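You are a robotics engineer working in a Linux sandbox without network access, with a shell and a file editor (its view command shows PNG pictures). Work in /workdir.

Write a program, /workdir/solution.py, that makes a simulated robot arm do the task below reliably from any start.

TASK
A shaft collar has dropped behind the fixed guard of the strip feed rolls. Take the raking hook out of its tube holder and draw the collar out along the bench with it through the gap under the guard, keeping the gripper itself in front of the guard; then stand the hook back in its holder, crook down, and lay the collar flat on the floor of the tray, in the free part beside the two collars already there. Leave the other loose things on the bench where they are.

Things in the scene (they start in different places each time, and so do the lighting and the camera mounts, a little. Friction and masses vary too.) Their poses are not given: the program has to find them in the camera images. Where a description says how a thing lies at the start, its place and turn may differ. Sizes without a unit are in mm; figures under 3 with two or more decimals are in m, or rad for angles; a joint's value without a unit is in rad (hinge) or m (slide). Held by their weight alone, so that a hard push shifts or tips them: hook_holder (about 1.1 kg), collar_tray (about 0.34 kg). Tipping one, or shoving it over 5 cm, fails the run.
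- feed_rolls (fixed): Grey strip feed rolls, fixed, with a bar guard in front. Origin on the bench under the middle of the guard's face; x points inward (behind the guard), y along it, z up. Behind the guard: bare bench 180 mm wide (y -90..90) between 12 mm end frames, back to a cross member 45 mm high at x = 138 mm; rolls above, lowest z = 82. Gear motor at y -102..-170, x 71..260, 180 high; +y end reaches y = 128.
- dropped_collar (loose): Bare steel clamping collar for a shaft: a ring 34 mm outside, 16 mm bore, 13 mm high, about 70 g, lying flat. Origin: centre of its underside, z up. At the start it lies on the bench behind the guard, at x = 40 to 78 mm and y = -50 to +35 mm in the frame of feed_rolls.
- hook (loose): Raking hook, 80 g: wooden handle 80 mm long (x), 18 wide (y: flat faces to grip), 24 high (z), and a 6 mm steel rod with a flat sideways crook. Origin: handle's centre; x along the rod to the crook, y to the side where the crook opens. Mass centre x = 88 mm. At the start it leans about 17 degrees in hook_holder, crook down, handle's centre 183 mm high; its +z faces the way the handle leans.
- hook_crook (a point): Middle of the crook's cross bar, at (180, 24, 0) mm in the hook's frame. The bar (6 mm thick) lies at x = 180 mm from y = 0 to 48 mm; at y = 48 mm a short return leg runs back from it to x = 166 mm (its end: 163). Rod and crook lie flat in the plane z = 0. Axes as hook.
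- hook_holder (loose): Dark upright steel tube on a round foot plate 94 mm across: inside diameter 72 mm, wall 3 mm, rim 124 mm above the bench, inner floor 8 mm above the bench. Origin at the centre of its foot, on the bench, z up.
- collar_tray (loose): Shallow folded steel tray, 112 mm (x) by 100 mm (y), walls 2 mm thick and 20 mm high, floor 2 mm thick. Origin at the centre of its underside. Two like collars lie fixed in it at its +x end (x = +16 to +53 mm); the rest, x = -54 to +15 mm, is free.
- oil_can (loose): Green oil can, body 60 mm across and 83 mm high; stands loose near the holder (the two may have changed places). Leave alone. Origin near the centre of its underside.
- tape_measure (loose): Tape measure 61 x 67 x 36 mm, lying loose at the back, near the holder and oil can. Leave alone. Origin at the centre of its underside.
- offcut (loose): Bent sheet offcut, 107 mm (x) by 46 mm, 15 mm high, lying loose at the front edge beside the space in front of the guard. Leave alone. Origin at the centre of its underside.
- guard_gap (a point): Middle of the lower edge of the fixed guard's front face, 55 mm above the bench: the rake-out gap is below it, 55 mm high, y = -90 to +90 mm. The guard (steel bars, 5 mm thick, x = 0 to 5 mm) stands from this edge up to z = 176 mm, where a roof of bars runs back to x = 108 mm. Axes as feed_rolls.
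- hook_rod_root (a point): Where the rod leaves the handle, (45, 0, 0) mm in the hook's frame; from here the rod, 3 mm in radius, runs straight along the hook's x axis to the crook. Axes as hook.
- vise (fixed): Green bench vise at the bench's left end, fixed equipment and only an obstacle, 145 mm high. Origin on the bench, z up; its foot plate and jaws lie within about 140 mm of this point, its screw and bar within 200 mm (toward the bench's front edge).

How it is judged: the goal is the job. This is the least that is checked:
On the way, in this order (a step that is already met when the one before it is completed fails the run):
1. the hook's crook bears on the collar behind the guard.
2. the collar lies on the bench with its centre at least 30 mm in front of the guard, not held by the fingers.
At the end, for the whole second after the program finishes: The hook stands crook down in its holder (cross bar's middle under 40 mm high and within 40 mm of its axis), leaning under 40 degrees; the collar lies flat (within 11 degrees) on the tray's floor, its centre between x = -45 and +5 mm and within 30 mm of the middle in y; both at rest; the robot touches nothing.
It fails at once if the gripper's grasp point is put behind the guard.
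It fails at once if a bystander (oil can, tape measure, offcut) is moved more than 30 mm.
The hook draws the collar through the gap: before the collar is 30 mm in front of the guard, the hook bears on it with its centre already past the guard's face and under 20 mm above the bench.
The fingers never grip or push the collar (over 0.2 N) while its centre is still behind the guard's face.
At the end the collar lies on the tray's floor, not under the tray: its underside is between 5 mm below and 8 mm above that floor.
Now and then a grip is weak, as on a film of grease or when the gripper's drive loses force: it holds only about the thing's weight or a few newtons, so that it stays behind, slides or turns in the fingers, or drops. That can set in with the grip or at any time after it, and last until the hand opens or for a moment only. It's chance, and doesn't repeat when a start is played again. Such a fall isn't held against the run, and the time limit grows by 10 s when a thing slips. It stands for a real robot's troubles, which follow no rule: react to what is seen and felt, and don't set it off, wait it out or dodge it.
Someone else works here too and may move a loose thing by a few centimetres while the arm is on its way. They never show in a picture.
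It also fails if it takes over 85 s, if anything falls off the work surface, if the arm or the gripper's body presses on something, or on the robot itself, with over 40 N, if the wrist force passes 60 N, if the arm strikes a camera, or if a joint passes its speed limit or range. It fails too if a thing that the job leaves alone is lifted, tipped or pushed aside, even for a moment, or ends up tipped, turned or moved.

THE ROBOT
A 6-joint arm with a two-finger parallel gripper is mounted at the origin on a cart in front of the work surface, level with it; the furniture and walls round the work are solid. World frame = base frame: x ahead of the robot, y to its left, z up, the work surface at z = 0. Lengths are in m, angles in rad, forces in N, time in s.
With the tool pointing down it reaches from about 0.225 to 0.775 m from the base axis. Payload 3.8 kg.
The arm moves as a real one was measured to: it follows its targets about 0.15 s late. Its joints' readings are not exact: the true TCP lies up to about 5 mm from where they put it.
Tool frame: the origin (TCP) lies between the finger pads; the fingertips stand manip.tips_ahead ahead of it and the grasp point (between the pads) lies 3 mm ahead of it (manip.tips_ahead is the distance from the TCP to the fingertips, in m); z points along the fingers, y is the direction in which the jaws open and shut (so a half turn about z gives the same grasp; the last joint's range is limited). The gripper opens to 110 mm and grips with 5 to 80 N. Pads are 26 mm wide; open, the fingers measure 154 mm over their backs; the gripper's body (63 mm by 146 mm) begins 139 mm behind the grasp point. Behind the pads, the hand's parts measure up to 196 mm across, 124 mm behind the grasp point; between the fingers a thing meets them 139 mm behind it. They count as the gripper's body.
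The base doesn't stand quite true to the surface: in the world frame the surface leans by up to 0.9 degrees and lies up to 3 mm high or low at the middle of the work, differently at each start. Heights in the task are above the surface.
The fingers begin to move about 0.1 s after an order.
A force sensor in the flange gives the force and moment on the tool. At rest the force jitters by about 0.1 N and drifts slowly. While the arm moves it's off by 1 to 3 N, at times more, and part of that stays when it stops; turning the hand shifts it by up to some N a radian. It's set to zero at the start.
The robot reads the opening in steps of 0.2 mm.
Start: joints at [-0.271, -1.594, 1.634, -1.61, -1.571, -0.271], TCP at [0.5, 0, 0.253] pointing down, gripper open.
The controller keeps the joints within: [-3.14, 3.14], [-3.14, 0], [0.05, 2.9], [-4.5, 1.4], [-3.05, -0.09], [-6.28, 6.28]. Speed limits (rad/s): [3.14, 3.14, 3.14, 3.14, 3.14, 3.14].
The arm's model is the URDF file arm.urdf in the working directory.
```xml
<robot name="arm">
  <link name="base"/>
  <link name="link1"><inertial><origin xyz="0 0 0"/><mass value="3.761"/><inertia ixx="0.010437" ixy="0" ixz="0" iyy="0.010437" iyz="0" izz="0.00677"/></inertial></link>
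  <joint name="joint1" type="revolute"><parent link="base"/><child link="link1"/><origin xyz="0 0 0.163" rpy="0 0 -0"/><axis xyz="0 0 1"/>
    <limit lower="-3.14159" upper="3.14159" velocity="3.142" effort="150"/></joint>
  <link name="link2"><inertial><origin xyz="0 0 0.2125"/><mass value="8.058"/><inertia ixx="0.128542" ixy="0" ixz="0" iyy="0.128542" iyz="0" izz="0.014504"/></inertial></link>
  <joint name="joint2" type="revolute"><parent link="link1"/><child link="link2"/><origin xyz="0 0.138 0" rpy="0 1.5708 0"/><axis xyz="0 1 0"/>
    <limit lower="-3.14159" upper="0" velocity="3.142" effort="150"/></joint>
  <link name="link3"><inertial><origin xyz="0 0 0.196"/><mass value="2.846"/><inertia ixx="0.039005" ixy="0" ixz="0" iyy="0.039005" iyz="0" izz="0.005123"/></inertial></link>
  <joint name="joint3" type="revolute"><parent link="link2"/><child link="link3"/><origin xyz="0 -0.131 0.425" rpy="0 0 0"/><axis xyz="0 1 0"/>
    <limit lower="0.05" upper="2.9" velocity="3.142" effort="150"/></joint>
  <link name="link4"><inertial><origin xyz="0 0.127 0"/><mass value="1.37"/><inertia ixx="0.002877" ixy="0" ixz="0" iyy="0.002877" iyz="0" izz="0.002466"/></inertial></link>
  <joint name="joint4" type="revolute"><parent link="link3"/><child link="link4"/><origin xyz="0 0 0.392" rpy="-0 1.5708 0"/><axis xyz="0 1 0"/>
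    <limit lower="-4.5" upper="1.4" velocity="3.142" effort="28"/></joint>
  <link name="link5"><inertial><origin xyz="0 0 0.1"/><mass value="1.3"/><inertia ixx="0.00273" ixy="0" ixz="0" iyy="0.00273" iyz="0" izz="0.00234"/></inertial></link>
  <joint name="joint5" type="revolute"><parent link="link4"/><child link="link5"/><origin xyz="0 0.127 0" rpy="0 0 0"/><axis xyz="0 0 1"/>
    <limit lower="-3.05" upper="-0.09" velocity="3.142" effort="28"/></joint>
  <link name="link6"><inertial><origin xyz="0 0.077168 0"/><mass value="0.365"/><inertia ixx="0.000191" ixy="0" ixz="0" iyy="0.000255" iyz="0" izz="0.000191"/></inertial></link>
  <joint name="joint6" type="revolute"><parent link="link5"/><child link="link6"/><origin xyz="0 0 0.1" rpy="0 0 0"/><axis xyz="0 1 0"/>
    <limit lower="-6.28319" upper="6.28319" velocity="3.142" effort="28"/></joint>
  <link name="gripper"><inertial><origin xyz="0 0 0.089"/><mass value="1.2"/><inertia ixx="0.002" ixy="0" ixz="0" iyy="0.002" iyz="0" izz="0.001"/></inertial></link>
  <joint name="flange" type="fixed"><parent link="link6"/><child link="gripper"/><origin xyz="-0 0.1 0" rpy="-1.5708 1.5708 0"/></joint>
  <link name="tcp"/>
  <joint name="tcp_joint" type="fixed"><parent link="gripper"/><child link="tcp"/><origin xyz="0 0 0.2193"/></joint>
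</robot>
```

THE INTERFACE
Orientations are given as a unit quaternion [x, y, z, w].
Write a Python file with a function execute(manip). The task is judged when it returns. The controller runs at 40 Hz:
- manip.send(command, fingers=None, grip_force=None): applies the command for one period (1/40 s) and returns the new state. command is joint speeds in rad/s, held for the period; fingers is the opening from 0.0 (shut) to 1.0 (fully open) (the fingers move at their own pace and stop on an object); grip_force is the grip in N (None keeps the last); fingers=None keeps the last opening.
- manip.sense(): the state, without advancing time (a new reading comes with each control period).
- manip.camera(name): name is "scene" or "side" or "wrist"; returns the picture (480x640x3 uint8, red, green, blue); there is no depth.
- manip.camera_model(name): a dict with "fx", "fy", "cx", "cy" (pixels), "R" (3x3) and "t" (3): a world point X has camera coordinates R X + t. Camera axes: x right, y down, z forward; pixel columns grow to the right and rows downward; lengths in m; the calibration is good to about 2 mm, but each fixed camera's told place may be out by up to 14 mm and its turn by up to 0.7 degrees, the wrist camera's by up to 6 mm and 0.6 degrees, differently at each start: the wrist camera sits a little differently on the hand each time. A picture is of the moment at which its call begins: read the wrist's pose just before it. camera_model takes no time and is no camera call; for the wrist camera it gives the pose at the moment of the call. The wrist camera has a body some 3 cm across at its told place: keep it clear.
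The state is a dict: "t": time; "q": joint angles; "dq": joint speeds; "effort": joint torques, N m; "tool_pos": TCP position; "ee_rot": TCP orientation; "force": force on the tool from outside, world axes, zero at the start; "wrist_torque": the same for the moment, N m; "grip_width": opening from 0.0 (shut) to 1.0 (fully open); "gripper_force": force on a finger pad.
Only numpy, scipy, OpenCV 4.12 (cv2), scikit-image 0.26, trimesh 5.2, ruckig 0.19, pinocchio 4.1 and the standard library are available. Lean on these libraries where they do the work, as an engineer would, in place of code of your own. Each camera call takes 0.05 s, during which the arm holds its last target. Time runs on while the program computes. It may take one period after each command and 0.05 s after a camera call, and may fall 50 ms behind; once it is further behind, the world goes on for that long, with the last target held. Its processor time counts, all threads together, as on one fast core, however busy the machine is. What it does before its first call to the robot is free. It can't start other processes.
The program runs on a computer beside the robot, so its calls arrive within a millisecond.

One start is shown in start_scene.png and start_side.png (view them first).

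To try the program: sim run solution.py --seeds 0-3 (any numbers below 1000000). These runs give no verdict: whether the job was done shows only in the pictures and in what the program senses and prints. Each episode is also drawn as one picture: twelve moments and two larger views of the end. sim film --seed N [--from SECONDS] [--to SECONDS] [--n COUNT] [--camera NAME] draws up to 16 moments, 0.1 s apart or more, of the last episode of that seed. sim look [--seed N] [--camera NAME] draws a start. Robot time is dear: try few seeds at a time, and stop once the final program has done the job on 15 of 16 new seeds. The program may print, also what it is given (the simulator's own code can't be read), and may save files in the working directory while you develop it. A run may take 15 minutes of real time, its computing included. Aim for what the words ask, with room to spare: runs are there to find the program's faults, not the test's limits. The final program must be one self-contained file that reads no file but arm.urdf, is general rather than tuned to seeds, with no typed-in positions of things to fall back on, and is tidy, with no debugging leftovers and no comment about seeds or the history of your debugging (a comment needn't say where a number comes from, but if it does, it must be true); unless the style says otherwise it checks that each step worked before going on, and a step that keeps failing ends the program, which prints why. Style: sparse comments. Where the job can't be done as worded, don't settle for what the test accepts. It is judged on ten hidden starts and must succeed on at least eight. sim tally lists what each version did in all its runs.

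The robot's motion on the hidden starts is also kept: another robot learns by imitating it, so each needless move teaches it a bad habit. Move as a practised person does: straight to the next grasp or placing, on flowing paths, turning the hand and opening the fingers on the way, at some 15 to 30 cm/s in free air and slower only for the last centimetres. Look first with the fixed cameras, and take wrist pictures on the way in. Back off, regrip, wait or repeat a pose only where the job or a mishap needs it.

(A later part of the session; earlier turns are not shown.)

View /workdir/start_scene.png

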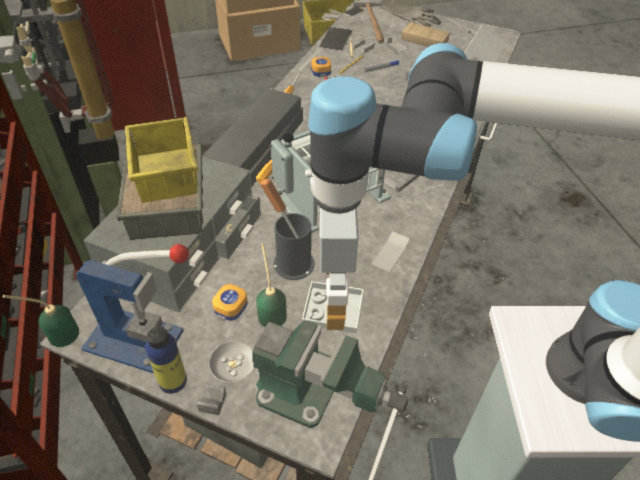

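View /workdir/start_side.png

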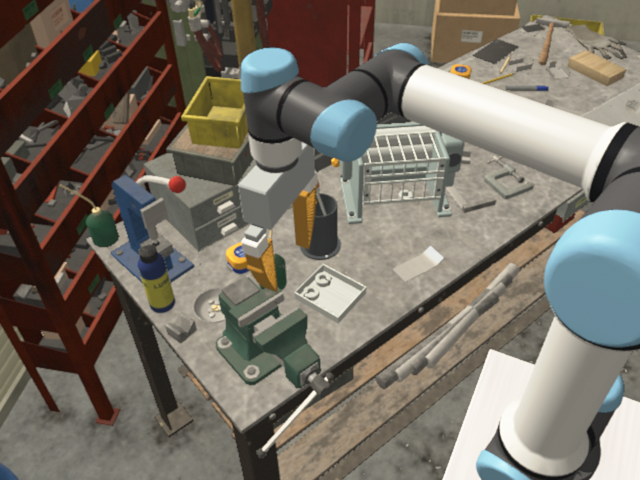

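```bash
cd /workdir; cat > dev/probe2.py <<'E'
import numpy as np, pickle, time, pinocchio as pin
model=pin.buildModelFromUrdf('arm.urdf'); data=model.createData(); F=model.getFrameId('tcp')
def rot(yaw,tilt):
    c=np.array([np.cos(yaw),np.sin(yaw),0]); e=np.array([0,0,1.])
    z=c*np.sin(tilt)-e*np.cos(tilt); x=-c*np.cos(tilt)-e*np.sin(tilt)
    return np.column_stack([x,np.cross(z,x),z])
def ik(q,p):
    R=rot(p[3],p[4])
    for _ in range(3):
        J=pin.computeFrameJacobian(model,data,q,F,pin.LOCAL_WORLD_ALIGNED); pin.framesForwardKinematics(model,data,q); M=data.oMf[F]
        q=q+np.linalg.solve(J,np.r_[p[:3]-M.translation,pin.log3(R@M.rotation.T)])
    return q
def execute(manip):
    s=manip.sense(); q=s['q'].copy(); p=np.r_[s['tool_pos'],0,0]; shots=[]; log=[]
    def shot(tag):
        d={'tag':tag,'s':manip.sense()}
        for c in ('wrist','scene','side'): d[c]=(manip.camera_model(c),manip.camera(c))
        shots.append(d)
    def go(g,T=1.5,f=None):
        nonlocal q,p
        g=np.r_[g[:3],np.radians(g[3:])]; n=int(T*40)
        for i in range(1,n+17):
            u=min(1,i/n); u=u**3*(10-15*u+6*u*u); qn=ik(q,p+(g-p)*u); s=manip.send((qn-q)*40,f); q=qn; log.append((q,s))
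        p=g; print(np.round(s['q']-q,4),np.round(s['force'],2),np.round(s['wrist_torque'],3),np.round(q,2))
    shot('start')
    for g,T in [((.58,-.13,.32,120,-21),2),((.50,-.2,.32,30,0),1.6),((.44,-.3,.28,-70,10),1.8),((.40,-.22,.2,-70,40),1.5),((.37,-.17,.12,-70,50),1.2),((.40,-.25,.08,-70,50),1.2),((.40,-.25,.12,-70,8),1.5),((.45,-.15,.16,-70,0),1.2)]:
        go(g,T); shot(g)
    for f in (.6,.3,0):
        go(g,.6,f); shot(f)
    pickle.dump((shots,log),open('/workdir/data/views_%d.pkl'%time.time_ns(),'wb'))
E
sim run dev/probe2.py --seeds 0-1
python -c "
import pickle,glob,cv2,numpy as np
for k,f in enumerate(sorted(glob.glob('data/views*'))):
  sh,_=pickle.load(open(f,'rb')); ims=[d['wrist'][1][...,::-1] for d in sh]
  cv2.imwrite(f'pics/v{k}.png',np.vstack([np.hstack(ims[i:i+3]) for i in (0,3,6,9)]))
"
```

View /workdir/pics/v0.png

View /workdir/pics/v1.png

```text
seed 0: ran (21.3 s)
  peaks (forces smoothed over 0.04 s; joint_speed as a share of its limit): {'wrist_N': 0.74, 'joint_speed': 0.61}
  printed:
    [ 0.      0.     -0.0001  0.     -0.      0.0002] [-7.88 -8.87 -0.95] [ 0.542  0.729 -0.195] [-0.32 -1.53  1.52 -1.84 -1.81 -2.45]
    [ 0.      0.     -0.      0.     -0.     -0.0001] [-3.58  0.14 -0.1 ] [-0.01   0.124 -0.038] [-0.63 -1.49  1.36 -1.44 -1.57 -1.16]
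    [ 0.  0. -0.  0. -0. -0.] [ 5.43 -5.24  0.22] [ 0.246 -0.013  0.072] [-0.81 -1.62  1.64 -1.75 -1.64  0.41]
    [-0.     -0.     -0.      0.0001  0.0001 -0.    ] [ 5.45 -5.54  1.04] [1.394 0.431 0.13 ] [-0.5  -1.89  2.35 -2.6  -2.01  0.59]
    [-0.     -0.     -0.0001  0.0001  0.      0.    ] [ 5.45 -5.53  1.3 ] [1.711 0.566 0.149] [-0.27 -1.7   2.64 -3.11 -2.24  0.73]
    [ 0. -0. -0.  0. -0.  0.] [ 5.48 -5.16  1.36] [1.725 0.577 0.141] [-0.5  -1.41  2.6  -3.49 -2.1   0.51]
    [ 0.     -0.     -0.     -0.0001 -0.      0.    ] [ 5.3  -5.78 -0.21] [ 0.136 -0.046  0.072] [-0.81 -1.66  2.09 -2.13 -1.63  0.41]
    [ 0.     -0.     -0.     -0.0001  0.      0.    ] [ 4.98 -5.73 -0.17] [-0.202 -0.172  0.061] [-0.61 -1.62  1.9  -1.85 -1.57  0.61]
    [ 0.      0.     -0.      0.     -0.      0.0001] [ 5.32 -5.57 -0.22] [-0.194 -0.17   0.056] [-0.61 -1.62  1.9  -1.85 -1.57  0.61]
    [ 0.     -0.     -0.0001 -0.     -0.      0.    ] [ 5.33 -5.69 -0.18] [-0.202 -0.176  0.053] [-0.61 -1.62  1.9  -1.85 -1.57  0.61]
    [ 0.     -0.     -0.      0.     -0.      0.0001] [ 5.11 -5.61 -0.13] [-0.201 -0.176  0.055] [-0.61 -1.62  1.9  -1.85 -1.57  0.61]
seed 1: ran (21.3 s)
  peaks (forces smoothed over 0.04 s; joint_speed as a share of its limit): {'wrist_N': 0.76, 'joint_speed': 0.61}
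  printed:
    [ 0.      0.      0.      0.     -0.      0.0001] [-1.65  9.2  -1.43] [0.831 0.469 0.002] [-0.32 -1.53  1.52 -1.84 -1.81 -2.45]
    [-0.     -0.     -0.      0.     -0.0001 -0.0001] [ 1.29  1.96 -0.22] [ 0.006 -0.005 -0.03 ] [-0.63 -1.49  1.36 -1.44 -1.57 -1.16]
    [ 0.     -0.     -0.      0.     -0.     -0.0001] [-4.96  0.7   0.37] [0.436 0.205 0.069] [-0.81 -1.62  1.64 -1.75 -1.64  0.41]
    [-0.     -0.     -0.      0.0001  0.     -0.    ] [-6.2   2.63  1.18] [1.63  0.658 0.045] [-0.5  -1.89  2.35 -2.6  -2.01  0.59]
    [-0.     -0.0001 -0.      0.0001  0.     -0.0001] [-6.16  3.4   1.06] [1.95  0.778 0.032] [-0.27 -1.7   2.64 -3.11 -2.24  0.73]
    [-0. -0. -0.  0. -0.  0.] [-6.5   3.45  1.43] [1.953 0.786 0.036] [-0.5  -1.41  2.6  -3.49 -2.1   0.51]
    [-0.     -0.      0.0001 -0.0001 -0.     -0.    ] [-5.37  0.15  0.11] [0.335 0.173 0.08 ] [-0.81 -1.66  2.09 -2.13 -1.63  0.41]
    [-0. -0.  0. -0. -0. -0.] [-5.11 -0.56 -0.01] [-0.005  0.031  0.086] [-0.61 -1.62  1.9  -1.85 -1.57  0.61]
    [-0. -0. -0. -0.  0.  0.] [-5.33 -0.46  0.06] [-0.006  0.034  0.084] [-0.61 -1.62  1.9  -1.85 -1.57  0.61]
    [-0. -0. -0. -0. -0. -0.] [-5.2  -0.21  0.09] [-0.007  0.034  0.085] [-0.61 -1.62  1.9  -1.85 -1.57  0.61]
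    [-0.  0. -0.  0. -0. -0.] [-5.3  -0.41  0.15] [-0.002  0.029  0.091] [-0.61 -1.62  1.9  -1.85 -1.57  0.61]
seed 0 drawn, picture: /workdir/pics/film_4_0.png
seed 1 drawn, picture: /workdir/pics/film_4_1.png
2 run
```

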